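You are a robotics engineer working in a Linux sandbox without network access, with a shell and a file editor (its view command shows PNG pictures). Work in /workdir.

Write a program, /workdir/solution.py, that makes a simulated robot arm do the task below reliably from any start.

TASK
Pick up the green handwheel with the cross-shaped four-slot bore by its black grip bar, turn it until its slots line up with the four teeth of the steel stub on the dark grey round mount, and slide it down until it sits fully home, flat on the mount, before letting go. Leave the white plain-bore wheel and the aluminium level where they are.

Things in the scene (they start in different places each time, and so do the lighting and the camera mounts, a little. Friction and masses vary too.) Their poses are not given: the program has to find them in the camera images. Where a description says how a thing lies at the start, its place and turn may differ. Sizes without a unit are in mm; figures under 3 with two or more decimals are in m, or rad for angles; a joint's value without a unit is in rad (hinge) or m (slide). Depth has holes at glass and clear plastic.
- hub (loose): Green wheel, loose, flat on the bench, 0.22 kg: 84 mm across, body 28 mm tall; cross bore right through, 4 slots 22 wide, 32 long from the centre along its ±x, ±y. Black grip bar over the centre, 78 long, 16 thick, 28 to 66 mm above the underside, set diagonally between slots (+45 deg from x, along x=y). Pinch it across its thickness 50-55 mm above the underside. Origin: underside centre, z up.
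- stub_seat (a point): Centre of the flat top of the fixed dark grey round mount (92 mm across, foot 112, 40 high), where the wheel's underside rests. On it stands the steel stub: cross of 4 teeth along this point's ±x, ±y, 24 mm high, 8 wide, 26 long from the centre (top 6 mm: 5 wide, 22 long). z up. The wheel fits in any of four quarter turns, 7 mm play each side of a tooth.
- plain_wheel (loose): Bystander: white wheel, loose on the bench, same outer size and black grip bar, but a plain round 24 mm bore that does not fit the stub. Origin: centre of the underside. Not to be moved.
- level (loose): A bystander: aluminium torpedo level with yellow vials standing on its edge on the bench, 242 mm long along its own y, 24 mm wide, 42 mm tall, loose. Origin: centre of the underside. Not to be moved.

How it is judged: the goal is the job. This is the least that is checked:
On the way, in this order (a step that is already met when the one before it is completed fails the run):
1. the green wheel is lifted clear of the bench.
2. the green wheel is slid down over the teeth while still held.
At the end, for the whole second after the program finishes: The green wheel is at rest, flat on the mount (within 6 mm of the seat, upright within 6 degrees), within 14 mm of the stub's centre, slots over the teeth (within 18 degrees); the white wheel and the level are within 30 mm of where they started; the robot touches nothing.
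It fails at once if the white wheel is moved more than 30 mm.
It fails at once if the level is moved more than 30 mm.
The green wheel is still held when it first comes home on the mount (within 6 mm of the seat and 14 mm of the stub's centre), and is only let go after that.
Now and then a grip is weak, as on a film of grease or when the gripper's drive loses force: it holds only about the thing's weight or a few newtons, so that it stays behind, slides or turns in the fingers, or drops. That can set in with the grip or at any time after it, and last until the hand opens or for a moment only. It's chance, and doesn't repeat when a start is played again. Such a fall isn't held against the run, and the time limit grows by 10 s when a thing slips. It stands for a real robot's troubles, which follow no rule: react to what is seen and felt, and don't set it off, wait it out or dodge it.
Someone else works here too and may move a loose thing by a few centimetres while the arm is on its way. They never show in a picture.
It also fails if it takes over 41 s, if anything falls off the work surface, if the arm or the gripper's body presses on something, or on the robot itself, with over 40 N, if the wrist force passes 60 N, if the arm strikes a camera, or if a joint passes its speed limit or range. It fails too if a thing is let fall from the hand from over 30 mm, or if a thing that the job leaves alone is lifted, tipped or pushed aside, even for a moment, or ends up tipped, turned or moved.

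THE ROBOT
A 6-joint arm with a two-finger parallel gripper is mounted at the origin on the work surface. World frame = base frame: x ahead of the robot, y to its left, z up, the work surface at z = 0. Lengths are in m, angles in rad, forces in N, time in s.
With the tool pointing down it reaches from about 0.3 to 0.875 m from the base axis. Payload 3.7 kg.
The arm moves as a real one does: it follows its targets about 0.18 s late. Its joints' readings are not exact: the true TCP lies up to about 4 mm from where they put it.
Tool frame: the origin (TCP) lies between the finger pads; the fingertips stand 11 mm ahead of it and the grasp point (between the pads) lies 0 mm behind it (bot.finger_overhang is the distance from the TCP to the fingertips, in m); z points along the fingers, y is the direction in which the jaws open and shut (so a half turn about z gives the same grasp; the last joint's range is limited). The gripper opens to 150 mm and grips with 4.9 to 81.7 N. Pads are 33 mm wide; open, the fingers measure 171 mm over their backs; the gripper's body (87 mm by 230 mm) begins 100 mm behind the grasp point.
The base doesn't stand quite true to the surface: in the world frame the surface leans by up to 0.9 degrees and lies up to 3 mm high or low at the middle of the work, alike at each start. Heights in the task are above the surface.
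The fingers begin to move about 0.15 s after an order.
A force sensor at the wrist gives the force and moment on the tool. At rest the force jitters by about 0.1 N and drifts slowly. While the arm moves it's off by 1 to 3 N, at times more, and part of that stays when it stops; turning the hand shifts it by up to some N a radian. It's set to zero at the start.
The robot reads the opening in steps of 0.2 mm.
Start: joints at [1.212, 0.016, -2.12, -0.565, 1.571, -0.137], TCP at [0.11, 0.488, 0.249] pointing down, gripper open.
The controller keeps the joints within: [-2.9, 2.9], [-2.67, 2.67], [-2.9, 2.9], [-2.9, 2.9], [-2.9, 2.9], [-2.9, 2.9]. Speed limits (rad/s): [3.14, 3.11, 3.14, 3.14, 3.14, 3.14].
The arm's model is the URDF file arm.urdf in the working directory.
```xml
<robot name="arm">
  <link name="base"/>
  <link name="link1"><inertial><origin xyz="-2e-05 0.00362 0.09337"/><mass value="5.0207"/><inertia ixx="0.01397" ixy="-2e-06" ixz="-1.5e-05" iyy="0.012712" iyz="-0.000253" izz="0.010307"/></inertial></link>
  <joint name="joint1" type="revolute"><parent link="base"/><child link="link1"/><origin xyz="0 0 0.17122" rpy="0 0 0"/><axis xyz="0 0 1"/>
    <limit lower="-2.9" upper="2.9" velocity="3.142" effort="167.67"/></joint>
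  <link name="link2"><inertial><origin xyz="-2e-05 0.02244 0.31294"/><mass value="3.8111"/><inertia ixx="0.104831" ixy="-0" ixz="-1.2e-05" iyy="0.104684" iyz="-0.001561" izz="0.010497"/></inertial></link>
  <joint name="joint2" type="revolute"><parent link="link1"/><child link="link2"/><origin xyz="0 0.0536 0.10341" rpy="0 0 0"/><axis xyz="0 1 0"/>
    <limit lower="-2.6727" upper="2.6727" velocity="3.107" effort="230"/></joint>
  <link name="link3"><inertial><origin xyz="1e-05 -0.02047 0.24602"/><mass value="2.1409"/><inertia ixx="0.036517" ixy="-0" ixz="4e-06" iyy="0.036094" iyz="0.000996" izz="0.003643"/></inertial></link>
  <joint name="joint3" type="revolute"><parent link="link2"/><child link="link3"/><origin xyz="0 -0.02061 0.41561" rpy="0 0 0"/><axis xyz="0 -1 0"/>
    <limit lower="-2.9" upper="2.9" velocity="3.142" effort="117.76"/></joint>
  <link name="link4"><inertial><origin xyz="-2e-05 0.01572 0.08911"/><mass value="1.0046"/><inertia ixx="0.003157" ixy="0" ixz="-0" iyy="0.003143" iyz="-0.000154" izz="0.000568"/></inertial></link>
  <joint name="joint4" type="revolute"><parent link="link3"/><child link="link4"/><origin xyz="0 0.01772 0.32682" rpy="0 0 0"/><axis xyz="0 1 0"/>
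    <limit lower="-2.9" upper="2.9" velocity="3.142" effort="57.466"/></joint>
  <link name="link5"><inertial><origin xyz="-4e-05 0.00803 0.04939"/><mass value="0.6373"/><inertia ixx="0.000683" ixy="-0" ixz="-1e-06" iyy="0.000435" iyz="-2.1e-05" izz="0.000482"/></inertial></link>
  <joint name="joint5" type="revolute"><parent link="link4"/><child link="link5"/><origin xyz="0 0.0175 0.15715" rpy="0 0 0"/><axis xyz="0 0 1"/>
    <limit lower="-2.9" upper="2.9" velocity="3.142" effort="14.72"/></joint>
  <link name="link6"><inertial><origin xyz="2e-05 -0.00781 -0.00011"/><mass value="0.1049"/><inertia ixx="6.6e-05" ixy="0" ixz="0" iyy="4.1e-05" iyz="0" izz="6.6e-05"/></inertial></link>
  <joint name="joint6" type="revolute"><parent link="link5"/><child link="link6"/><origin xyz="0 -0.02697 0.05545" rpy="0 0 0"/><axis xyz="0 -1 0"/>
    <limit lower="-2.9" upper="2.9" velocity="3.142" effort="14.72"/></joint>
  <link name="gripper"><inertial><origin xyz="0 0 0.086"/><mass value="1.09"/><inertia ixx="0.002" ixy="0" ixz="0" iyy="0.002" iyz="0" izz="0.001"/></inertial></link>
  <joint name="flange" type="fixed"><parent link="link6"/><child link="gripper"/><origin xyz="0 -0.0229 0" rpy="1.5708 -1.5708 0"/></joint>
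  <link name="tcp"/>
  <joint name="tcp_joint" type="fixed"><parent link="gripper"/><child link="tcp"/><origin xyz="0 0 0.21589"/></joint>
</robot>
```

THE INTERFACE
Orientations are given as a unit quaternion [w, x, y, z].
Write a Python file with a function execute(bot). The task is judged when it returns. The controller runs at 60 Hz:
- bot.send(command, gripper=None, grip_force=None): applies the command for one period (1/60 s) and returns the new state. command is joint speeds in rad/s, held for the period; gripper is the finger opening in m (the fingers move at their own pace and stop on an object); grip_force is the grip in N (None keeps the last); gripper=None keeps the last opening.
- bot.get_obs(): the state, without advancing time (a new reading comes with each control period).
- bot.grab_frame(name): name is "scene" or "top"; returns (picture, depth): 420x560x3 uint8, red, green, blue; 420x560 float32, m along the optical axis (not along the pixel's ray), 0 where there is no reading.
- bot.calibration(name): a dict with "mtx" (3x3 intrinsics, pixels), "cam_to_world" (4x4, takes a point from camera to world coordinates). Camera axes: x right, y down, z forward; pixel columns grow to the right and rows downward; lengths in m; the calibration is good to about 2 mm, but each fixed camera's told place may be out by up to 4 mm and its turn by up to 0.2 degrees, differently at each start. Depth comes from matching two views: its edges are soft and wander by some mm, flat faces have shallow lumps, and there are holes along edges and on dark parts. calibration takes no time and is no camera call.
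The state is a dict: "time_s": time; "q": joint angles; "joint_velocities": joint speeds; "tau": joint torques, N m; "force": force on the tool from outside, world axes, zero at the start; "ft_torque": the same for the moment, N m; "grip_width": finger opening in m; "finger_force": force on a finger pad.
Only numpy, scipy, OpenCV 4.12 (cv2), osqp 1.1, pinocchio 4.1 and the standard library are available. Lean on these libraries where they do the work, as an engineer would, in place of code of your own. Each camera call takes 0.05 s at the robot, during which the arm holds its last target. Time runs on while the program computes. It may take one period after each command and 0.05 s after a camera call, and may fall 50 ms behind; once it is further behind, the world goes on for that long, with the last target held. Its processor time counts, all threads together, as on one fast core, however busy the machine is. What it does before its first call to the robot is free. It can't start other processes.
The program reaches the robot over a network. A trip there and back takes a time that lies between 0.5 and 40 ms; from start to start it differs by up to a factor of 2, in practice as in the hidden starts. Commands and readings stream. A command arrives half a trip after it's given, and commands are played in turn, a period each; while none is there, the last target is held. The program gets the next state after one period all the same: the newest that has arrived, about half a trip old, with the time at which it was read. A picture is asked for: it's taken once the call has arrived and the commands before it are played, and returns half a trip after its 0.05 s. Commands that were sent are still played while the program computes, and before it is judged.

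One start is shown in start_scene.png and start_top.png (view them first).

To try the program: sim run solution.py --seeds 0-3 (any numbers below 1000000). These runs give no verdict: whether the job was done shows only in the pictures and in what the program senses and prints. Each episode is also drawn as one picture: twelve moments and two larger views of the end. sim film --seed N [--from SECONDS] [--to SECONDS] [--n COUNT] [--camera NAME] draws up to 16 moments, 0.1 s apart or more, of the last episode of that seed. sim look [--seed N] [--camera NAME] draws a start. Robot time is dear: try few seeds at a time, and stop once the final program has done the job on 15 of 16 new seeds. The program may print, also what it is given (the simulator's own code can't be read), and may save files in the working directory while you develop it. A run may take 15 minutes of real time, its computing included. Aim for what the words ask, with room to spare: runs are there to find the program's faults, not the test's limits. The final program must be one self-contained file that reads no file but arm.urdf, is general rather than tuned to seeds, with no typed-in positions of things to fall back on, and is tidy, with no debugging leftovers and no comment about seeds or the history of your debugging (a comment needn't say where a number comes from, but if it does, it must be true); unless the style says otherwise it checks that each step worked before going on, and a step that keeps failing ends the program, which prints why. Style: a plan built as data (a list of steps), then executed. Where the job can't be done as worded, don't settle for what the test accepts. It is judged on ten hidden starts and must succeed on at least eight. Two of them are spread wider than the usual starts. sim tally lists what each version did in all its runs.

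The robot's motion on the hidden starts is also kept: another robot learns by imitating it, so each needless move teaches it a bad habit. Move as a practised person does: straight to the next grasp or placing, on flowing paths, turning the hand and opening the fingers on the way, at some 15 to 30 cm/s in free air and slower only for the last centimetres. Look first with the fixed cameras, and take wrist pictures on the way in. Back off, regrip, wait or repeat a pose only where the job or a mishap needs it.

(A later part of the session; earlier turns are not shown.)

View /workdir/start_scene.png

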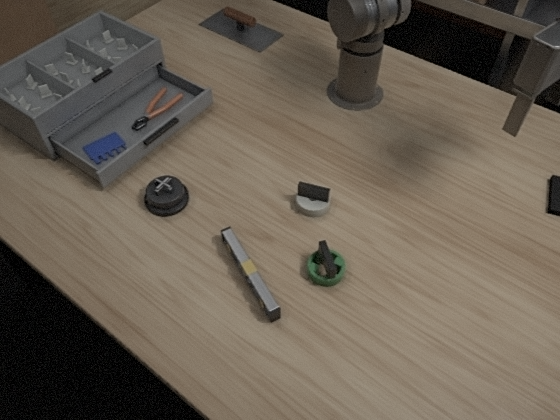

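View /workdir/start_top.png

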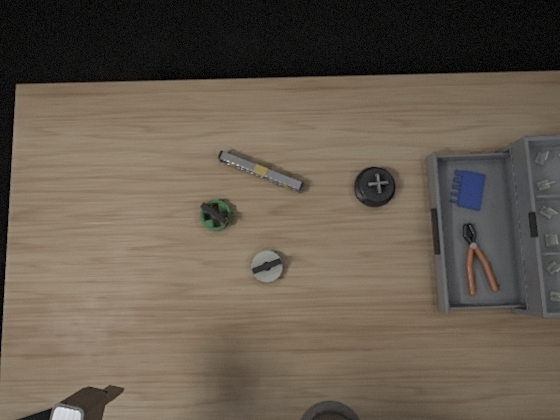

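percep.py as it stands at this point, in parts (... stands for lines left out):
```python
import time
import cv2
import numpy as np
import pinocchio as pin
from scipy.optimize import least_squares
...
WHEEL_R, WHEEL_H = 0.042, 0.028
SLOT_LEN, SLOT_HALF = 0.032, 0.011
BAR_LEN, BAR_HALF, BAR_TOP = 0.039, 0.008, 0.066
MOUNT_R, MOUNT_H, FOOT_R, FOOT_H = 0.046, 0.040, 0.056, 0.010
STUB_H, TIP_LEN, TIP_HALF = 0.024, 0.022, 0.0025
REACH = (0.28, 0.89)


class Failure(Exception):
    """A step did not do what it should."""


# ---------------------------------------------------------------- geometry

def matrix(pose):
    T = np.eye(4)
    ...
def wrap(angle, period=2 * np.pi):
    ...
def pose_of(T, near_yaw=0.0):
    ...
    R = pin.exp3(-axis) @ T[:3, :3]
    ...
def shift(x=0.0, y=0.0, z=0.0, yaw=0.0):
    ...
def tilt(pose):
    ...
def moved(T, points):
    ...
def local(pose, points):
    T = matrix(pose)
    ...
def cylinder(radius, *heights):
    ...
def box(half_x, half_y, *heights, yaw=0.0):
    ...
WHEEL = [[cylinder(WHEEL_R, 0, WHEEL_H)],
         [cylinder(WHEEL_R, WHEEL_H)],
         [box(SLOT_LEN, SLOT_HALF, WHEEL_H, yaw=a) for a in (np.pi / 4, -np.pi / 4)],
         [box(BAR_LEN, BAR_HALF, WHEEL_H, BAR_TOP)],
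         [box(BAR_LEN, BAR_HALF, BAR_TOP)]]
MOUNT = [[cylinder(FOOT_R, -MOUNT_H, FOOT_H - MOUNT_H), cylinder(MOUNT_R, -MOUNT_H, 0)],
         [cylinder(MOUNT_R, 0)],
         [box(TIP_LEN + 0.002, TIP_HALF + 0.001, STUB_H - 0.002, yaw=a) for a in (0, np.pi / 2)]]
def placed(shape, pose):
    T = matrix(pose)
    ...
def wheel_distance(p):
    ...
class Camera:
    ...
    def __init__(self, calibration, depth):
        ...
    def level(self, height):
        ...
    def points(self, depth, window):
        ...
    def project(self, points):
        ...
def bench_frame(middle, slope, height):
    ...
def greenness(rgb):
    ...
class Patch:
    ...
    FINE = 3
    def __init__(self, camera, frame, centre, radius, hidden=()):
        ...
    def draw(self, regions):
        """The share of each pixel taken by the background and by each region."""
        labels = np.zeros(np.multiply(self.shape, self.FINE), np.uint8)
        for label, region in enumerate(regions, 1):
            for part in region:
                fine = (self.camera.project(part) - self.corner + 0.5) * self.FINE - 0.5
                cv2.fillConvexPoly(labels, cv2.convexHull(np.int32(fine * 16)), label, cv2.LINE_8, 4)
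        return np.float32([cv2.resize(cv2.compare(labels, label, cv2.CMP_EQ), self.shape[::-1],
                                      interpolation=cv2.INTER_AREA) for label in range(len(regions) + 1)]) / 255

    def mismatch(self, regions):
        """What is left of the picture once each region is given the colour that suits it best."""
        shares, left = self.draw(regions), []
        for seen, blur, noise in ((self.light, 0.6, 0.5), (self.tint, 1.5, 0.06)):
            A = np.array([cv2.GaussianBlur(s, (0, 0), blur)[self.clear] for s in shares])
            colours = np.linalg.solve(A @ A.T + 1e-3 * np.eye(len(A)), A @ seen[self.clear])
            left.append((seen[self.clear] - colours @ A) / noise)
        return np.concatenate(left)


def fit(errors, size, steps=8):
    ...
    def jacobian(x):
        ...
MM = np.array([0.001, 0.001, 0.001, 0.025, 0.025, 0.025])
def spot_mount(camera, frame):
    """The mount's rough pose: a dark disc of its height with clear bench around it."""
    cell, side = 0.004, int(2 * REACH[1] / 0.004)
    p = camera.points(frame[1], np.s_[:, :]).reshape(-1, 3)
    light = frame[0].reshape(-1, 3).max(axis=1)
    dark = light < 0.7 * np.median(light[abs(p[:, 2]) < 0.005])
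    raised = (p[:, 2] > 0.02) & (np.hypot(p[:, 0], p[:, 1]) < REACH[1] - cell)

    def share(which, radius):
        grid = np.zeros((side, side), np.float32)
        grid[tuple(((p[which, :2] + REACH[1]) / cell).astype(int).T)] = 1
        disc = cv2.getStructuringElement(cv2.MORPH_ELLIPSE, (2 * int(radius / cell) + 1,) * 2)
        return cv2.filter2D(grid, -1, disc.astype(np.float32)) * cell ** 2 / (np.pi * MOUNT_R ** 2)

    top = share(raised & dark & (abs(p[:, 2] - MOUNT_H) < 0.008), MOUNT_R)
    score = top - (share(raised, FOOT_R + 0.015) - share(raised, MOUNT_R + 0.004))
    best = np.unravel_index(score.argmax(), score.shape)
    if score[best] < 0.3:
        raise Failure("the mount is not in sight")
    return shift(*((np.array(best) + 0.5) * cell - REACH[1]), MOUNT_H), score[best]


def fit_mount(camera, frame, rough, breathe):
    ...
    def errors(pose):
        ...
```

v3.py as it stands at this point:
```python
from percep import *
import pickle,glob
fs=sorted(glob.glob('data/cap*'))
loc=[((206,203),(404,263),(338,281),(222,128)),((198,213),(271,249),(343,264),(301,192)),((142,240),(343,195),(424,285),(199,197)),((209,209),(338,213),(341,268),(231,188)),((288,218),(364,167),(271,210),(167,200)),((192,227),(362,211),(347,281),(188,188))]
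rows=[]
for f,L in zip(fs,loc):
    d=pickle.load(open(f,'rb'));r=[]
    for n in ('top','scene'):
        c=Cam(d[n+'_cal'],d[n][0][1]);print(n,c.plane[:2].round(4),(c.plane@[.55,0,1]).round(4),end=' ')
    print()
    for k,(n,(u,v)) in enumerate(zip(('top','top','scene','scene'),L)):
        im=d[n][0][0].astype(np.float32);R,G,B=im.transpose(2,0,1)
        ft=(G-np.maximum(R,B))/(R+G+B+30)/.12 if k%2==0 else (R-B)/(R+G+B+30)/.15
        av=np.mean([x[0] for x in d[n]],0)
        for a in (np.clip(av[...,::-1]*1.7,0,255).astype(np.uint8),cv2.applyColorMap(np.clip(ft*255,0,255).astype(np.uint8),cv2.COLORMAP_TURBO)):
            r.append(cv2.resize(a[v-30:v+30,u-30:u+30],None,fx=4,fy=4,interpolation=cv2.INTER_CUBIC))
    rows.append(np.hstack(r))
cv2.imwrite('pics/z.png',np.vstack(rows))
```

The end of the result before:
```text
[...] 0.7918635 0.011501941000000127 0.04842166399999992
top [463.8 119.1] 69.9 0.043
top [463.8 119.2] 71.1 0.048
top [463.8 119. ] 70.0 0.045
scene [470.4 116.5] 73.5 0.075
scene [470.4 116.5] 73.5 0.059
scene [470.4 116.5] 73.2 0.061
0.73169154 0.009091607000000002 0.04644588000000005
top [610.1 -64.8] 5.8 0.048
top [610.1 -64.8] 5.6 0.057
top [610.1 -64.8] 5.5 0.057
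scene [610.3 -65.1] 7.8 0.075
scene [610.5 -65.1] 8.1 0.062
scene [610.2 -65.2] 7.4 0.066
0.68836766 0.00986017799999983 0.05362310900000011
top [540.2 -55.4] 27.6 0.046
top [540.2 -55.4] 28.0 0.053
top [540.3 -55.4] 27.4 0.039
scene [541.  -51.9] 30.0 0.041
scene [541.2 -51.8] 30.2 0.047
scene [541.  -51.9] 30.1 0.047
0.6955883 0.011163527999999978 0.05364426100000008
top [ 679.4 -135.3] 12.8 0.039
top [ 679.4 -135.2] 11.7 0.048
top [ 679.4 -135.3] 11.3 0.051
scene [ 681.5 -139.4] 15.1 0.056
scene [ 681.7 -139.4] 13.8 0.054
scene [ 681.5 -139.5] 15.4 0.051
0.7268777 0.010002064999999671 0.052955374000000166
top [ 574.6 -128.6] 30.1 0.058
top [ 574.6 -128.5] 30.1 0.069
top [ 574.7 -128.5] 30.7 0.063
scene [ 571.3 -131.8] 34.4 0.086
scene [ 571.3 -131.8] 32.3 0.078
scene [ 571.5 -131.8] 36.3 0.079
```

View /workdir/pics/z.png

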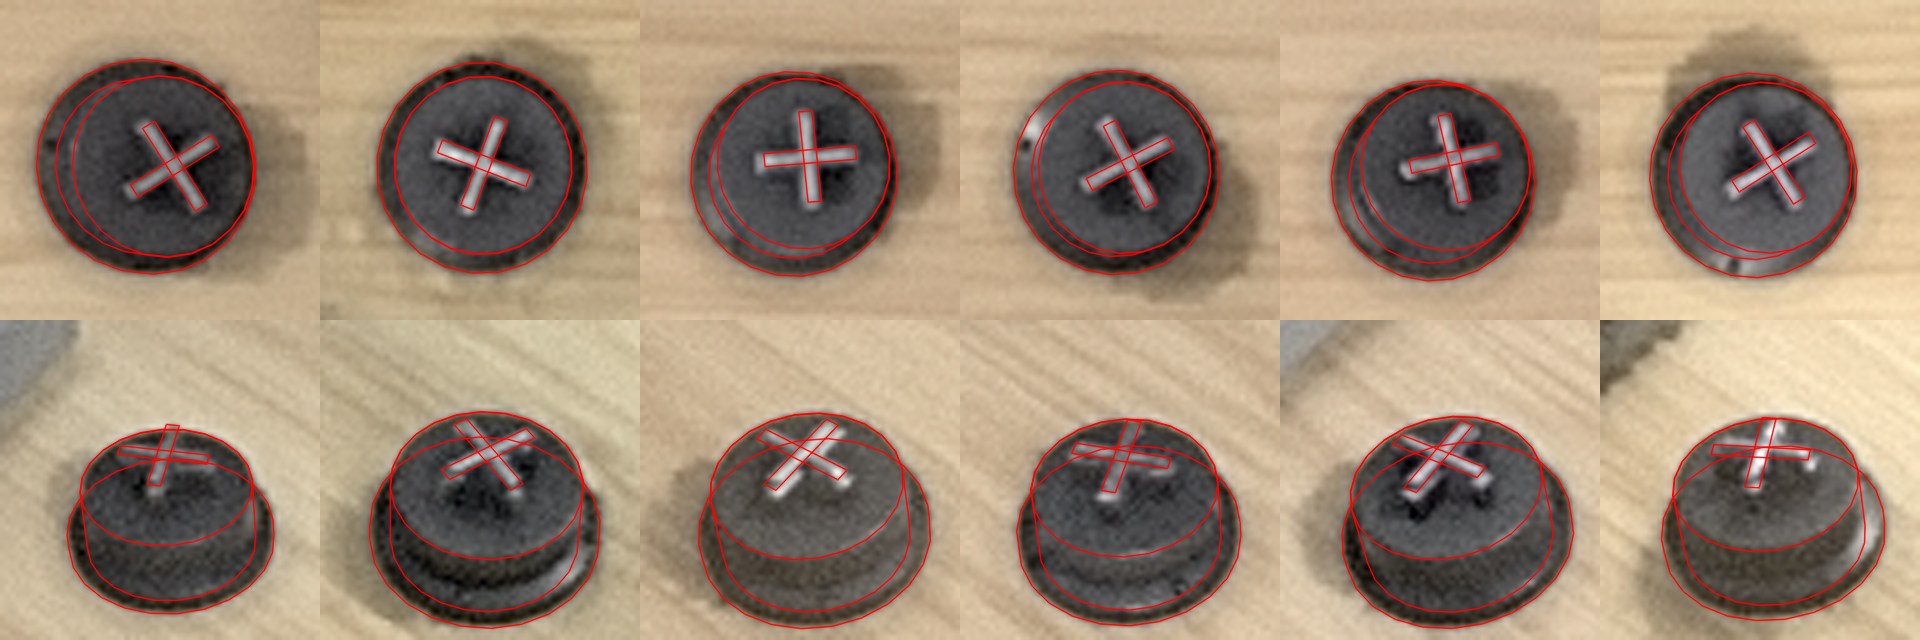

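```bash
cd /workdir; cat > solution.py <<'E'
"""Fit the green handwheel over the toothed stub.

The two fixed cameras find the wheel and the mount by comparing drawn shapes with the pictures.
The hand moves by overlapping smooth strokes, so a new estimate bends its path without stopping it.
The job is the list PLAN at the end: each step checks its result and names where to go on if it fails.

Lengths are in m. A pose is [x, y, z, yaw, tilt about x, tilt about y] in the bench frame (z = 0 on
the bench). The wheel's x is taken along its grip bar; the hand's z points up and its jaws move along y.
"""
import time
from collections import Counter, namedtuple

import cv2
import numpy as np
import pinocchio as pin
from scipy.optimize import least_squares

cv2.setNumThreads(1)

# The things
WHEEL_R, WHEEL_H = 0.042, 0.028
SLOT_LEN, SLOT_HALF = 0.032, 0.011
BAR_LEN, BAR_HALF, BAR_TOP = 0.039, 0.008, 0.066
MOUNT_R, MOUNT_H, FOOT_R, FOOT_H = 0.046, 0.040, 0.056, 0.010
TOOTH_LEN, TOOTH_HALF, TOOTH_H = 0.026, 0.004, 0.018
TIP_LEN, TIP_HALF, STUB_H = 0.022, 0.0025, 0.024

# The robot
PERIOD, LAG = 1 / 60, 0.18
REACH = (0.28, 0.89)
JOINT_RANGE = np.array([2.85, 2.62, 2.85, 2.85, 2.85, 2.85])
JOINT_SPEED = 2.4

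# The way the job is done
PINCH_H = 0.0525            # grasp point above the wheel's underside
OPENING = 0.064
GRIP_FORCE = 40.0
HOVER = 0.060               # hand above its grasp or release pose, fingertips clear of the bar
CARRY_H = 0.092             # underside of the carried wheel, clear of the stub and the bystanders
SPEED, TURN_SPEED = 0.28, 1.2
TOUCH_SPEED, TOUCH_FORCE = 0.012, 5.0


class Failure(Exception):
    """A step did not do what it should."""


class Lost(Failure):
    """The wheel is no longer properly in the hand."""


# ---------------------------------------------------------------- geometry

def matrix(pose):
    T = np.eye(4)
    T[:3, :3] = pin.exp3(np.array([pose[4], pose[5], 0.0])) @ pin.exp3(np.array([0.0, 0.0, pose[3]]))
    T[:3, 3] = pose[:3]
    return T


def wrap(angle, period=2 * np.pi):
    return (angle + period / 2) % period - period / 2


def pose_of(T, near_yaw=0.0):
    axis = np.array([-T[1, 2], T[0, 2], 0.0])
    lean = np.linalg.norm(axis)
    axis *= np.arctan2(lean, T[2, 2]) / max(lean, 1e-12)
    R = pin.exp3(-axis) @ T[:3, :3]
    return np.r_[T[:3, 3], near_yaw + wrap(np.arctan2(R[1, 0], R[0, 0]) - near_yaw), axis[:2]]


def shift(x=0.0, y=0.0, z=0.0, yaw=0.0, roll=0.0, pitch=0.0):
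    return np.array([x, y, z, yaw, roll, pitch], float)


def chain(pose, step):
    """The pose reached by a step given in the frame of `pose`."""
    return pose_of(matrix(pose) @ matrix(step), pose[3] + step[3])


def inverse(pose):
    return pose_of(np.linalg.inv(matrix(pose)), -pose[3])


def tilt(pose):
    return np.hypot(pose[4], pose[5])


def apart(a, b):
    return np.linalg.norm(a[:2] - b[:2])


def moved(T, points):
    return points @ T[:3, :3].T + T[:3, 3]


def cylinder(radius, *heights):
    turns = np.linspace(0, 2 * np.pi, 24, endpoint=False)
    return np.array([(radius * np.cos(a), radius * np.sin(a), z) for z in heights for a in turns])


def box(half_x, half_y, *heights):
    return np.array([(x, y, z) for z in heights for x in (-half_x, half_x) for y in (-half_y, half_y)])


def cross(length, half_width, *heights, yaw=0.0):
    return [moved(matrix(shift(yaw=yaw + a)), box(length, half_width, *heights)) for a in (0, np.pi / 2)]


# A shape is a list of evenly coloured regions, back to front as seen from above;
# a region is a list of convex point sets.
WHEEL = [[cylinder(WHEEL_R, 0, WHEEL_H)],
         [cylinder(WHEEL_R, WHEEL_H)],
         cross(SLOT_LEN, SLOT_HALF, WHEEL_H, yaw=np.pi / 4),
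         [box(BAR_LEN, BAR_HALF, WHEEL_H, BAR_TOP)],
         [box(BAR_LEN, BAR_HALF, BAR_TOP)]]
MOUNT = [[cylinder(FOOT_R, -MOUNT_H, FOOT_H - MOUNT_H), cylinder(MOUNT_R, -MOUNT_H, 0)],
         [cylinder(MOUNT_R, 0)],
         cross(TOOTH_LEN, TOOTH_HALF, 0, TOOTH_H),
         cross(TOOTH_LEN, TOOTH_HALF, TOOTH_H),
         cross(TIP_LEN, TIP_HALF, STUB_H)]


def hand_shape(opening):
    fingers = [box(0.018, 0.007, -0.012, 0.1) + [0, side * (opening / 2 + 0.006), 0] for side in (-1, 1)]
    return [fingers + [box(0.044, 0.115, 0.1, 0.22)]]


def placed(shape, pose):
    T = matrix(pose)
    return [[moved(T, part) for part in region] for region in shape]


def wheel_distance(pose, points):
    """Signed distance from points to the surface of a wheel at this pose."""
    p = moved(np.linalg.inv(matrix(pose)), points)
    body = np.maximum(np.hypot(p[:, 0], p[:, 1]) - WHEEL_R, abs(p[:, 2] - WHEEL_H / 2) - WHEEL_H / 2)
    a, b = abs(p[:, 0] + p[:, 1]) / np.sqrt(2), abs(p[:, 0] - p[:, 1]) / np.sqrt(2)
    bore = np.maximum(np.maximum(a, b) - SLOT_LEN, np.minimum(a, b) - SLOT_HALF)
    half = np.array([BAR_LEN, BAR_HALF, (BAR_TOP - WHEEL_H) / 2])
    bar = (abs(p - [0, 0, BAR_TOP - half[2]]) - half).max(axis=1)
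    return np.minimum(np.maximum(body, -bore), bar)


def bench_frame(middle, slope, height):
    return matrix([0, 0, height - slope @ middle, 0, slope[1], -slope[0]])


# ---------------------------------------------------------------- pictures

Picture = namedtuple("Picture", "camera rgb depth hand opening")


class Camera:
    """A fixed camera, with the plane of the bench as it sees it."""

    def __init__(self, calibration, depth):
        self.K, self.T, self.scale = calibration["mtx"], np.array(calibration["cam_to_world"]), 1.0
        v, u = np.indices(depth.shape)
        self.rays = np.dstack([(u - self.K[0, 2]) / self.K[0, 0], (v - self.K[1, 2]) / self.K[1, 1], np.ones(u.shape)])
        p = self.points(depth, np.s_[::5, ::5])
        p = p[within_reach(p) & (abs(p[..., 2]) < 0.025)]
        self.middle = p[:, :2].mean(axis=0)
        A, keep = np.c_[p[:, :2] - self.middle, np.ones(len(p))], slice(None)
        for tolerance in (0.012, 0.008, 0.005, 0.005, 0.005):
            plane = np.linalg.lstsq(A[keep], p[keep, 2], rcond=None)[0]
            keep = abs(A @ plane - p[:, 2]) < tolerance
        self.slope, self.height = plane[:2], plane[2]

    def level(self, height):
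        """Scale the depth so that the bench lies at this height, then work in the bench frame."""
        self.scale = (self.T[2, 3] - height) / (self.T[2, 3] - self.height)
        self.T = np.linalg.inv(bench_frame(self.middle, self.slope, height)) @ self.T

    def points(self, depth, window):
        z = depth[window]
        return moved(self.T, self.rays[window] * np.where(z > 0, z * self.scale, np.nan)[..., None])

    def project(self, points):
        p = (points - self.T[:3, 3]) @ self.T[:3, :3]
        return p[..., :2] / p[..., 2:] * self.K[0, 0] + self.K[:2, 2]


def within_reach(points):
    r = np.hypot(points[..., 0], points[..., 1])
    return (r > REACH[0]) & (r < REACH[1]) & (points[..., 0] > 0.1)


def is_green(rgb):
    r, g, b = cv2.split(rgb.astype(np.float32))
    return g - np.maximum(r, b) > 0.03 * (r + g + b + 60)


class Patch:
    """The part of a picture around a place, less what the robot hides, to compare with drawn shapes."""
    FINE = 3

    def __init__(self, picture, centre, radius):
        self.camera = camera = picture.camera
        half = radius * camera.K[0, 0] / np.linalg.norm(centre - camera.T[:3, 3])
        size, middle = np.array(picture.depth.shape[::-1]), camera.project(centre)
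        self.corner = np.clip(middle - half, 0, size - 8).astype(int)
        end = np.clip(middle + half, self.corner + 8, size).astype(int)
        window = np.s_[self.corner[1]:end[1], self.corner[0]:end[0]]
        self.points = camera.points(picture.depth, window)
        rgb = picture.rgb[window].astype(np.float32)
        total = rgb.sum(axis=2) + 45
        self.light = np.log(total)
        self.tint = rgb @ np.float32([-0.55, 1, -0.45]) / cv2.GaussianBlur(total, (0, 0), 1.5)
        self.green = is_green(rgb)
        hand = self.draw(placed(hand_shape(picture.opening), picture.hand))[1]
        hidden = (hand > 0.2) | (self.points[..., 2] > centre[2] + 0.07)
        self.clear = cv2.dilate(hidden.astype(np.uint8), np.ones((3, 3), np.uint8)) == 0

    def draw(self, regions):
        """The share of each pixel taken by the background and by each region."""
        labels = np.zeros(np.multiply(self.light.shape, self.FINE), np.uint8)
        for label, region in enumerate(regions, 1):
            for part in region:
                fine = (self.camera.project(part) - self.corner + 0.5) * self.FINE - 0.5
                cv2.fillConvexPoly(labels, cv2.convexHull(np.int32(fine * 16)), label, cv2.LINE_8, 4)
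        return np.float32([cv2.resize(np.uint8(labels == label) * 255, self.light.shape[::-1],
                                      interpolation=cv2.INTER_AREA) for label in range(len(regions) + 1)]) / 255

    def mismatch(self, regions):
        """What is left of the picture once each region is given the colour that suits it best."""
        shares, left = self.draw(regions), []
        for seen, blur, noise in ((self.light, 0.6, 0.4), (self.tint, 1.5, 0.04)):
            A = np.array([cv2.GaussianBlur(share, (0, 0), blur)[self.clear] for share in shares], float)
            colours = np.linalg.solve(A @ A.T + 1e-3 * np.eye(len(A)), A @ seen[self.clear])
            left.append((seen[self.clear] - colours @ A) / noise)
        return np.concatenate(left)


# The ways a fitted pose may change, in its own frame, each scaled to about a millimetre.
ANY_WAY = np.diag([0.001, 0.001, 0.001, 0.03, 0.03, 0.03])
ON_A_PLANE = ANY_WAY[[0, 1, 3]]
IN_THE_JAWS = ANY_WAY[[0, 1, 2, 5]]

Sighting = namedtuple("Sighting", "pose points agreement")


class Eyes:
    """Finds the things in pictures. `breathe` is called often, to keep the arm moving meanwhile."""

    def __init__(self, breathe):
        self.breathe = breathe
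        self.seat = None

    def fit(self, errors, start, ways, rounds=8):
        def at(x):
            self.breathe()
            return errors(chain(start, x @ ways))

        def slopes(x):
            return np.array([at(x + d) - at(x - d) for d in 0.7 * np.eye(len(x))]).T / 1.4

        result = least_squares(at, np.zeros(len(ways)), slopes, loss="soft_l1", x_scale=8.0,
                               xtol=0.03, ftol=2e-3, max_nfev=rounds)
        return chain(start, result.x @ ways)

    def best(self, errors, starts, count=1):
        def cost(pose):
            self.breathe()
            return np.minimum(errors(pose) ** 2, 4.0).sum()
        return sorted(starts, key=cost)[:count]

    def spot_mount(self, picture):
        """Roughly where the mount is: a dark disc of its height with clear bench around it."""
        cell = 0.004
        p = picture.camera.points(picture.depth, np.s_[:, :])
        self.breathe()
        light = picture.rgb[..., 0]
        raised = p[..., 2] > 0.02
        p, dark = p[raised], light[raised] < 0.7 * np.median(light[abs(p[..., 2]) < 0.005])
        p, dark = p[within_reach(p)], dark[within_reach(p)]
        cells, corner = (p[:, :2] // cell).astype(int), (p[:, :2].min(axis=0) // cell).astype(int)

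        def share(which, radius):
            self.breathe()
            grid = np.zeros(cells.max(axis=0) - corner + 1, np.float32)
            grid[tuple((cells[which] - corner).T)] = 1
            disc = cv2.getStructuringElement(cv2.MORPH_ELLIPSE, (2 * int(radius / cell) + 1,) * 2)
            return cv2.filter2D(grid, -1, np.float32(disc), borderType=cv2.BORDER_CONSTANT)

        score = share(dark & (abs(p[:, 2] - MOUNT_H) < 0.008), MOUNT_R)
        score -= share(np.s_[:], FOOT_R + 0.012) - share(np.s_[:], MOUNT_R + 0.004)
        if score.max() * cell ** 2 < 0.25 * np.pi * MOUNT_R ** 2:
            raise Failure("the mount is not in sight")
        centre = (np.unravel_index(score.argmax(), score.shape) + corner + 0.5) * cell
        return shift(*p[np.linalg.norm(p[:, :2] - centre, axis=1) < FOOT_R, :2].mean(axis=0), MOUNT_H)

    def find_mount(self, pictures):
        """Find the stub's seat, and shift the cameras so that they agree on it."""
        rough = self.spot_mount(pictures[0])
        patches = [Patch(picture, rough[:3], 0.075) for picture in pictures]
        places = [self.fit(lambda pose: patch.mismatch(placed(MOUNT[:2], pose)), rough, ANY_WAY[:2], 5)
                  for patch in patches]
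        if apart(*places) > 0.018:
            raise Failure("the cameras disagree about the mount")
        middle = np.mean(places, axis=0)
        for patch, place in zip(patches, places):
            patch.camera.T[:2, 3] += (middle - place)[:2]

        def errors(pose):
            return np.concatenate([patch.mismatch(placed(MOUNT, pose)) for patch in patches])

        start, = self.best(errors, [middle + shift(yaw=a) for a in np.radians(range(0, 90, 10))])
        self.seat = self.fit(errors, start, ON_A_PLANE)

    def spot_wheel(self, pictures):
        """The middle of the largest green thing standing within reach."""
        blobs = []
        for picture in pictures:
            green = np.nonzero(is_green(picture.rgb[::2, ::2]))
            p = picture.camera.points(picture.depth, tuple(2 * index for index in green))
            blobs.append(p[within_reach(p) & (p[:, 2] > 0.006) & (p[:, 2] < 0.2)])
            self.breathe()
        p = np.concatenate(blobs)
        near = [np.linalg.norm(p - centre, axis=1) < 0.075 for centre in p[::len(p) // 40 + 1]]
        if not near or max(map(np.sum, near)) < 8:
            raise Failure("the green wheel is not in sight")
        return p[max(near, key=np.sum)].mean(axis=0)

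    def fit_wheel(self, pictures, centre, starts, ways):
        """Fit the wheel to the depth from the best of `starts`, then to its outlines as well."""
        patches = [Patch(picture, centre, 0.085) for picture in pictures]
        patches = [patch for patch in patches if (patch.green & patch.clear).sum() > 25]
        if not patches:
            raise Failure("the green wheel is not in sight")
        points, backdrop = [], []
        for patch in patches:
            p, dark = patch.points, patch.light < np.median(patch.light) - 0.25
            if self.seat is not None:
                dark &= (np.linalg.norm(p[..., :2] - self.seat[:2], axis=2) > FOOT_R + 0.004) | (
                    p[..., 2] > MOUNT_H + STUB_H + 0.004)
            near = (np.linalg.norm(p - centre, axis=2) < 0.075) & (p[..., 2] > 0.012)
            points.append(p[patch.clear & near & (patch.green | dark)])
        points = np.concatenate(points)
        if self.seat is not None and apart(centre, self.seat) < 0.2:
            backdrop = placed(MOUNT[:2], self.seat)

        def depth_errors(pose):
            return wheel_distance(pose, points) / 0.004

        def errors(pose):
            regions = backdrop + placed(WHEEL, pose)
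            return np.concatenate([0.7 * depth_errors(pose)] + [patch.mismatch(regions) for patch in patches])

        fits = [self.fit(depth_errors, start, ways) for start in self.best(depth_errors, starts, 3)]
        pose = self.fit(errors, self.best(depth_errors, fits)[0], ways, 6)
        return Sighting(pose, len(points), np.mean(abs(wheel_distance(pose, points)) < 0.005))

    def flat_wheel(self, pictures):
        """The wheel, taken to lie flat on the bench."""
        centre = self.spot_wheel(pictures)
        starts = [shift(centre[0] + dx, centre[1] + dy, 0, yaw) for yaw in np.radians(range(0, 180, 30))
                  for dx in (-0.018, 0, 0.018) for dy in (-0.018, 0, 0.018)]
        return self.fit_wheel(pictures, np.r_[centre[:2], 0.035], starts, ON_A_PLANE)

    def fallen_wheel(self, pictures):
        """The wheel, lying in any way."""
        centre = self.spot_wheel(pictures)
        leans = [(0, 0)] + [(a * np.cos(b), a * np.sin(b)) for a in np.radians([30, 60, 90, 130])
                            for b in np.radians(range(0, 360, 45))]
        starts = [chain(shift(*centre, yaw, *lean), shift(z=-0.75 * WHEEL_H))
                  for yaw in np.radians(range(0, 180, 30)) for lean in leans]
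        return self.fit_wheel(pictures, centre + [0, 0, 0.012], starts, ANY_WAY)

    def held_wheel(self, picture, hold):
        """The wheel in the jaws, where it may have slid or turned from `hold`."""
        expected = chain(picture.hand, hold)
        starts = [chain(picture.hand, chain(shift(z=-slide, pitch=turn), hold))
                  for slide in (-0.01, 0, 0.01, 0.02) for turn in np.radians([-40, -20, 0, 20, 40])]
        return self.fit_wheel([picture], expected[:3] + [0, 0, 0.025], starts, IN_THE_JAWS)


# ---------------------------------------------------------------- motion

class Stroke:
    """A change of the hand's pose that speeds up, cruises and slows down smoothly."""

    def __init__(self, change, duration, ramp):
        self.change, self.duration, self.ramp, self.time = change, duration, min(ramp, duration / 2), 0.0

    @property
    def left(self):
        return self.duration - self.time

    @property
    def done(self):
        def covered(t):
            rising = np.clip(t, 0, self.ramp)
            return rising / 2 - np.sin(np.pi * rising / self.ramp) * self.ramp / (2 * np.pi) + max(t - self.ramp, 0)
        cruise = self.duration - self.ramp
        return (covered(self.time) - covered(self.time - cruise)) / cruise


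class Arm:
    """Moves the hand along the sum of its running strokes."""
    FLIP = np.diag([1.0, -1.0, -1.0, 1.0])

    def __init__(self, bot):
        self.model = pin.buildModelFromUrdf("arm.urdf")
        self.data, self.tcp = self.model.createData(), self.model.getFrameId("tcp")
        self.bot, self.state = bot, bot.get_obs()
        self.q = np.array(self.state["q"])
        self.opening, self.strokes, self.watch = None, [], None
        self.clock = time.process_time()
        self.stand_on(np.eye(4))

    def stand_on(self, bench):
        self.bench = bench
        self.goal = self.pose_at(self.q, 0.0)

    def pose_at(self, q, near_yaw):
        tool = pin.framesForwardKinematics(self.model, self.data, np.asarray(q)) or self.data.oMf[self.tcp]
        return pose_of(np.linalg.inv(self.bench) @ tool.homogeneous @ self.FLIP, near_yaw)

    @property
    def aim(self):
        """The pose the arm is being told to take now."""
        return self.goal - sum((1 - s.done) * s.change for s in self.strokes)

    @property
    def pose(self):
        return self.pose_at(self.state["q"], self.aim[3])

    def joints_for(self, pose, q, rounds=2):
        target = pin.SE3(self.bench @ matrix(pose) @ self.FLIP)
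        for _ in range(rounds):
            J = pin.computeFrameJacobian(self.model, self.data, q, self.tcp)
            error = pin.log6(pin.updateFramePlacement(self.model, self.data, self.tcp).actInv(target)).vector
            q = q + np.linalg.solve(J.T @ J + 1e-5 * np.eye(6), J.T @ error)
        return q

    def can_reach(self, pose):
        q = self.q
        for waypoint in np.linspace(self.aim, pose, 12):
            q = self.joints_for(waypoint, q)
        return np.all(abs(q) < JOINT_RANGE) and np.allclose(self.pose_at(q, pose[3]), pose, atol=0.002)

    def tick(self):
        for stroke in self.strokes:
            stroke.time = min(stroke.time + PERIOD, stroke.duration)
        self.strokes = [stroke for stroke in self.strokes if stroke.left > 0]
        speed = (np.clip(self.joints_for(self.aim, self.q), -JOINT_RANGE, JOINT_RANGE) - self.q) / PERIOD
        speed /= max(1.0, abs(speed).max() / JOINT_SPEED)
        self.q = self.q + speed * PERIOD
        self.state = self.bot.send(speed, gripper=self.opening, grip_force=GRIP_FORCE)
        self.clock = time.process_time()
        if self.watch:
            self.watch()

    def breathe(self):
        """Send the next command if the period is nearly used up."""
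        if time.process_time() - self.clock > 0.7 * PERIOD:
            self.tick()

    def move(self, goal, speed=SPEED, ramp=0.45):
        """Add the stroke that makes `goal` the end of the motion."""
        change = goal - self.goal
        cruise = max(np.linalg.norm(change[:3]) / speed, np.linalg.norm(change[3:]) / TURN_SPEED, ramp)
        self.goal = np.array(goal)
        self.strokes.append(Stroke(change, cruise + ramp, ramp))
        return self.strokes[-1]

    def until(self, condition, timeout=8.0):
        for _ in range(round(timeout / PERIOD)):
            if condition():
                return True
            self.tick()
        return False

    def wait(self, seconds):
        self.until(lambda: False, seconds)

    def finish(self, early=0.0):
        self.until(lambda: all(stroke.left <= early for stroke in self.strokes))

    def settle(self, tolerance=0.0015):
        self.finish()
        self.until(lambda: np.linalg.norm((self.pose - self.goal)[:3]) < tolerance, 2 * LAG)

    def halt(self):
        """Stop where the hand is, as on a contact."""
        self.goal, self.strokes = self.pose, []

    def brake(self):
        """Give up the running strokes and come to rest smoothly."""
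        before, watch, self.watch = self.aim, self.watch, None
        self.tick()
        self.goal, self.strokes, self.watch = self.aim, [], watch
        ramp = 0.25
        change = (self.goal - before) / PERIOD * ramp
        self.strokes.append(Stroke(change, 2 * ramp, ramp))
        self.strokes[0].time = ramp
        self.goal = self.goal + change / 2


# ---------------------------------------------------------------- the job

class Job:
    """The steps of the plan, and what is known between them."""

    def __init__(self, bot):
        self.bot, self.arm = bot, Arm(bot)
        self.eyes = Eyes(self.arm.breathe)
        self.cameras, self.first_pictures = {}, None
        self.wheel = self.hold = self.home = None

    def picture(self, name):
        rgb, depth = self.bot.grab_frame(name)
        self.arm.state, self.arm.clock = self.bot.get_obs(), time.process_time()
        if name not in self.cameras:
            self.cameras[name] = Camera(self.bot.calibration(name), depth)
        return Picture(self.cameras[name], rgb, depth, self.arm.pose, self.arm.state["grip_width"])

    def grasp_pose(self):
        pose = chain(self.wheel, shift(z=PINCH_H))
        pose[3] = self.arm.goal[3] + wrap(pose[3] - self.arm.goal[3], np.pi)
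        for turn in (0, np.pi, -np.pi):
            if self.arm.can_reach(pose + shift(yaw=turn)):
                return pose + shift(yaw=turn)
        raise Failure("the wheel is out of reach")

    def still_held(self):
        if self.arm.state["grip_width"] < BAR_HALF:
            raise Lost("the wheel slipped out of the fingers")

    def survey(self):
        self.cameras = {}
        self.first_pictures = pictures = [self.picture("top"), self.picture("scene")]
        cameras = self.cameras.values()
        # The depth's scale is less certain than the bench's height, so the measured height is discounted.
        height = 0.3 * np.mean([camera.height for camera in cameras])
        for camera in cameras:
            camera.level(height)
        self.arm.stand_on(bench_frame(np.mean([camera.middle for camera in cameras], axis=0),
                                      np.mean([camera.slope for camera in cameras], axis=0), height))
        seen = self.eyes.flat_wheel(pictures)
        print('survey', seen, self.arm.state['time_s'])
        self.wheel = seen.pose

    def approach(self):
        arm = self.arm
        arm.opening = OPENING
        stroke = arm.move(chain(self.grasp_pose(), shift(z=HOVER)))
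        self.eyes.find_mount(self.first_pictures)
        print('seat', self.eyes.seat, arm.state['time_s'])
        for left in (0.7, 0.15):
            arm.until(lambda: stroke.left <= left)
            seen = self.eyes.flat_wheel([self.picture("scene")])
            print('look', seen, arm.state['time_s'])
            if seen.agreement > 0.7 and seen.points > 100:
                self.wheel = seen.pose
                arm.move(chain(self.grasp_pose(), shift(z=HOVER)), ramp=0.2)

    def grip(self):
        arm = self.arm
        arm.finish(0.25)
        arm.move(self.grasp_pose(), 0.15, 0.35)
        arm.finish()
        arm.opening = 0.0
        arm.until(lambda: arm.state["finger_force"] > 0.7 * GRIP_FORCE, 1.5)
        print('grip', arm.state, arm.pose - arm.goal)
        self.hold = shift(z=-PINCH_H)
        arm.watch = self.still_held

    def carry(self):
        arm, seat = self.arm, self.eyes.seat
        sight = self.cameras["scene"].T[:2, 3] - seat[:2]
        self.home = seat + shift()
        yaw = arm.goal[3] + wrap(seat[3] + np.pi / 4 - arm.goal[3], np.pi / 2)
        yaws = sorted(yaw + np.pi / 2 * np.array([-1, 0, 1]), key=lambda a: abs(a - arm.goal[3]))
        self.home[3] = next(a for a in yaws if abs(wrap(a - np.arctan2(sight[1], sight[0]), np.pi)) < np.radians(55))
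        lift = arm.move(arm.goal + shift(z=CARRY_H), 0.2, 0.35)
        arm.until(lambda: lift.done > 0.6)
        arm.move(chain(self.home + shift(z=CARRY_H - MOUNT_H), inverse(self.hold)))
        arm.finish()

    def insert(self):
        arm = self.arm
        arm.wait(0.1)
        picture = self.picture("scene")
        seen = self.eyes.held_wheel(picture, self.hold)
        self.hold = chain(inverse(picture.hand), seen.pose)
        print('held', seen, self.hold, arm.state['time_s'])
        end = chain(self.home, inverse(self.hold))
        arm.move(end + shift(z=CARRY_H - MOUNT_H), ramp=0.15)
        arm.move(end + shift(z=0.005), 0.05, 0.3)
        arm.finish(0.3)
        rest = arm.state["force"]
        arm.move(end + shift(z=-0.01), TOUCH_SPEED, 0.3)
        arm.until(lambda: (arm.state["force"] - rest)[2] > TOUCH_FORCE, 2.0)
        arm.halt()
        print('touch', arm.pose - end, arm.state)
        picture = self.picture("scene")
        seen = self.eyes.held_wheel(picture, self.hold)
        print('home', seen, seen.pose - self.home)

    def release(self):
        arm = self.arm
        arm.watch, arm.opening = None, OPENING
        arm.until(lambda: arm.state["grip_width"] > 0.035, 1.5)
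        arm.move(arm.goal + shift(z=HOVER), 0.2, 0.3)
        arm.settle(0.005)
        seen = self.eyes.fallen_wheel([self.picture("scene")])
        print('end', seen, seen.pose - self.home)


def execute(bot):
    np.set_printoptions(precision=4, suppress=True, linewidth=200)
    job = Job(bot)
    for step in (job.survey, job.approach, job.grip, job.carry, job.insert, job.release):
        step()
E
cat > wrap_tail.py <<'E'

# ======== development logging ========
import pickle as _pk, os as _os, traceback as _tb
class _Log:
    def __init__(s,bot): s.b=bot; s.log=[]; s.frames=[]; s.cal={}; s.finger_overhang=bot.finger_overhang; s.fault=None
    def get_obs(s): return s.b.get_obs()
    def calibration(s,n): s.cal[n]=s.b.calibration(n); return s.b.calibration(n)
    def send(s,c,gripper=None,grip_force=None):
        if s.fault: gripper,grip_force=s.fault(s,gripper,grip_force)
        o=s.b.send(c,gripper=gripper,grip_force=grip_force); s.log.append(dict(o,cmd=np.array(c),g=gripper)); return o
    def grab_frame(s,n):
        a=s.b.get_obs(); f=s.b.grab_frame(n); s.frames.append((n,f,a,s.b.get_obs())); return f
_ex=execute
def execute(bot):
    np.set_printoptions(precision=4, suppress=True, linewidth=200)
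    L=_Log(bot); L.fault=globals().get('_fault')
    try: _ex(L)
    except Exception: print(_tb.format_exc())
    tag='%d'%(abs(L.cal['top']['cam_to_world'][0,3])*1e6)
    print('TAG',tag,'t',L.log[-1]['time_s'] if L.log else 0)
    _pk.dump(dict(log=L.log,frames=L.frames,cal=L.cal),open(f'/workdir/data/run_{tag}.pkl','wb'))
E
cat solution.py wrap_tail.py > dev.py
cat > v5.py <<'E'
import solution as S, pickle,glob,time,cv2,numpy as np
from solution import *
np.set_printoptions(precision=4, suppress=True, linewidth=200)
def overlay(pic,items,ctr,S=5,H=32):
    c=pic.camera
    u,v=c.project(ctr).astype(int); im=cv2.copyMakeBorder(np.clip(pic.rgb[...,::-1]*1.6,0,255).astype(np.uint8),H,H,H,H,0)[v:v+2*H,u:u+2*H]
    im=cv2.resize(im,None,fx=S,fy=S,interpolation=cv2.INTER_CUBIC)
    for (shape,pose),col in zip(items,[(0,0,255),(255,200,0),(0,255,255)]):
      for r in placed(shape,pose):
        for p in r:
            cv2.polylines(im,[cv2.convexHull(np.int32(((c.project(p)-[u-H,v-H]+.5)*S-.5)*16))],True,col,1,cv2.LINE_AA,4)
    return im
if __name__=='__main__':
  rows=[]
  for f in sorted(glob.glob('data/cap*')):
    d=pickle.load(open(f,'rb'))
    for i in range(2):
        cams={n:Camera(d[n+'_cal'],d[n][i][1]) for n in('top','scene')}
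        h=.3*np.mean([c.height for c in cams.values()])
        for c in cams.values(): c.level(h)
        pics=[Picture(c,*d[n][i],shift(.11,.488,.249),.15) for n,c in cams.items()]
        e=Eyes(lambda:0);t=time.process_time();w=e.flat_wheel(pics);print(w,time.process_time()-t)
        t=time.process_time();e.find_mount(pics);print('seat',e.seat,time.process_time()-t)
    for p in pics: t=time.process_time();w=e.flat_wheel([p]);print('  ',w,time.process_time()-t)
    t=time.process_time();print('   6d',e.fallen_wheel(pics),time.process_time()-t)
    rows.append(np.vstack([overlay(p,[(WHEEL,w.pose)],w.pose[:3]+[0,0,.03]) for p in pics]))
  cv2.imwrite('pics/z.png',np.hstack(rows))
E
export OMP_NUM_THREADS=1 OPENBLAS_NUM_THREADS=1; python3 v5.py
```

View /workdir/pics/z.png

```text
Sighting(pose=array([ 0.5724,  0.3321,  0.    ,  2.2429, -0.    ,  0.    ]), points=1724, agreement=np.float64(0.8932714617169374)) 0.18843457499999994
seat [ 0.4131 -0.1906  0.04    0.5695 -0.      0.    ] 0.12786368299999995
Sighting(pose=array([ 0.5727,  0.3324,  0.    ,  2.2307, -0.    ,  0.    ]), points=1711, agreement=np.float64(0.8907071887784921)) 0.18901152
seat [ 0.4131 -0.1905  0.04    0.5598 -0.      0.    ] 0.157117717
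   Sighting(pose=array([ 0.5741,  0.3331,  0.    ,  2.2275, -0.    ,  0.    ]), points=639, agreement=np.float64(0.9358372456964006)) 0.108273026
   Sighting(pose=array([ 0.5727,  0.3319,  0.    ,  2.222 , -0.    ,  0.    ]), points=1071, agreement=np.float64(0.9393090569561158)) 0.11687734099999991
   6d Sighting(pose=array([ 0.573 ,  0.3317, -0.0006,  2.2277, -0.0191,  0.0022]), points=1711, agreement=np.float64(0.9339567504383401)) 0.3239455859999998
Sighting(pose=array([ 0.5622,  0.3128,  0.    ,  1.9328, -0.    ,  0.    ]), points=1638, agreement=np.float64(0.9358974358974359)) 0.16885809899999993
seat [ 0.4671  0.1177  0.04    1.2367 -0.      0.    ] 0.1437206390000001
Sighting(pose=array([ 0.5623,  0.3127,  0.    ,  1.9285, -0.    ,  0.    ]), points=1622, agreement=np.float64(0.9284833538840938)) 0.19445582800000016
seat [ 0.4671  0.1176  0.04    1.2344 -0.      0.    ] 0.13004406999999985
   Sighting(pose=array([ 0.561 ,  0.3131,  0.    ,  1.9288, -0.    ,  0.    ]), points=640, agreement=np.float64(0.94375)) 0.07771710799999987
   Sighting(pose=array([ 0.5609,  0.3137,  0.    ,  1.9264, -0.    ,  0.    ]), points=982, agreement=np.float64(0.9419551934826884)) 0.08889830999999981
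   6d Sighting(pose=array([ 0.5608,  0.3128, -0.0013,  1.9339, -0.0153, -0.0011]), points=1622, agreement=np.float64(0.9451294697903823)) 0.42813480800000026
Sighting(pose=array([ 0.4778,  0.4741,  0.    ,  2.2596, -0.    ,  0.    ]), points=1757, agreement=np.float64(0.916903813318156)) 0.19003703500000002
seat [ 0.6104 -0.065   0.04    0.0938 -0.      0.    ] 0.15270395300000006
Sighting(pose=array([ 0.4779,  0.474 ,  0.    ,  2.2656, -0.    ,  0.    ]), points=1745, agreement=np.float64(0.9300859598853868)) 0.1929343849999996
seat [ 0.6103 -0.0652  0.04    0.1203 -0.      0.    ] 0.133260983
   Sighting(pose=array([ 0.4784,  0.4756,  0.    ,  2.2428, -0.    ,  0.    ]), points=666, agreement=np.float64(0.9474474474474475)) 0.06931311399999984
   Sighting(pose=array([ 0.4771,  0.4736,  0.    ,  2.2867, -0.    ,  0.    ]), points=1079, agreement=np.float64(0.9397590361445783)) 0.07984914700000001
   6d Sighting(pose=array([ 0.4779,  0.4737, -0.0003,  2.2676, -0.0162, -0.0082]), points=1746, agreement=np.float64(0.9289805269186713)) 0.29369825000000027
Sighting(pose=array([ 0.548 ,  0.2982,  0.    ,  0.3497, -0.    ,  0.    ]), points=1609, agreement=np.float64(0.9564947172156619)) 0.13205515699999992
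seat [ 0.5406 -0.0538  0.04    0.5011 -0.      0.    ] 0.14841719300000022
Sighting(pose=array([ 0.5482,  0.2983,  0.    ,  0.3565, -0.    ,  0.    ]), points=1611, agreement=np.float64(0.9528243327126009)) 0.14520337599999955
seat [ 0.5405 -0.054   0.04    0.5162 -0.      0.    ] 0.10306035199999997
   Sighting(pose=array([ 0.5486,  0.2993,  0.    ,  0.3498, -0.    ,  0.    ]), points=603, agreement=np.float64(0.956882255389718)) 0.08334715300000006
   Sighting(pose=array([ 0.5477,  0.2968,  0.    ,  0.3596, -0.    ,  0.    ]), points=1007, agreement=np.float64(0.9483614697120158)) 0.09705465900000032
   6d Sighting(pose=array([ 0.5472,  0.2972, -0.0004,  0.358 , -0.0156,  0.0292]), points=1610, agreement=np.float64(0.9422360248447205)) 0.28003370500000013
Sighting(pose=array([ 0.5353,  0.0746,  0.    ,  0.2562, -0.    ,  0.    ]), points=1369, agreement=np.float64(0.9152666179693206)) 0.11952945699999962
seat [ 0.6805 -0.1375  0.04    0.2091 -0.      0.    ] 0.12728434599999972
Sighting(pose=array([ 0.5356,  0.0746,  0.    ,  0.2554, -0.    ,  0.    ]), points=1390, agreement=np.float64(0.9309352517985612)) 0.13578704199999958
seat [ 0.6807 -0.1375  0.04    0.2003 -0.      0.    ] 0.11888600199999999
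   Sighting(pose=array([ 0.5357,  0.0746,  0.    ,  0.252 , -0.    ,  0.    ]), points=552, agreement=np.float64(0.9492753623188406)) 0.06720502200000045
   Sighting(pose=array([ 0.5349,  0.0748,  0.    ,  0.2784, -0.    ,  0.    ]), points=837, agreement=np.float64(0.942652329749104)) 0.08691704599999994
   6d Sighting(pose=array([ 0.5356,  0.0748, -0.0014,  0.2599,  0.0072, -0.016 ]), points=1390, agreement=np.float64(0.9482014388489208)) 0.25052329800000006
Sighting(pose=array([ 0.5385,  0.3326,  0.    ,  1.6192, -0.    ,  0.    ]), points=1516, agreement=np.float64(0.9505277044854882)) 0.15417557800000026
seat [ 0.5724 -0.1302  0.04    0.499  -0.      0.    ] 0.11972033199999998
Sighting(pose=array([ 0.5382,  0.3326,  0.    ,  1.6306, -0.    ,  0.    ]), points=1529, agreement=np.float64(0.9313276651406148)) 0.1168718050000006
seat [ 0.5724 -0.1301  0.04    0.498  -0.      0.    ] 0.10808864399999951
   Sighting(pose=array([ 0.5405,  0.331 ,  0.    ,  1.6268, -0.    ,  0.    ]), points=625, agreement=np.float64(0.9616)) 0.07307717499999988
   Sighting(pose=array([ 0.5517,  0.3394,  0.    ,  1.6642, -0.    ,  0.    ]), points=904, agreement=np.float64(0.8053097345132744)) 0.1423883469999998
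   6d Sighting(pose=array([ 0.5401,  0.3335, -0.0015,  1.6375,  0.0155, -0.0336]), points=1529, agreement=np.float64(0.9633747547416612)) 0.3013919569999999
```

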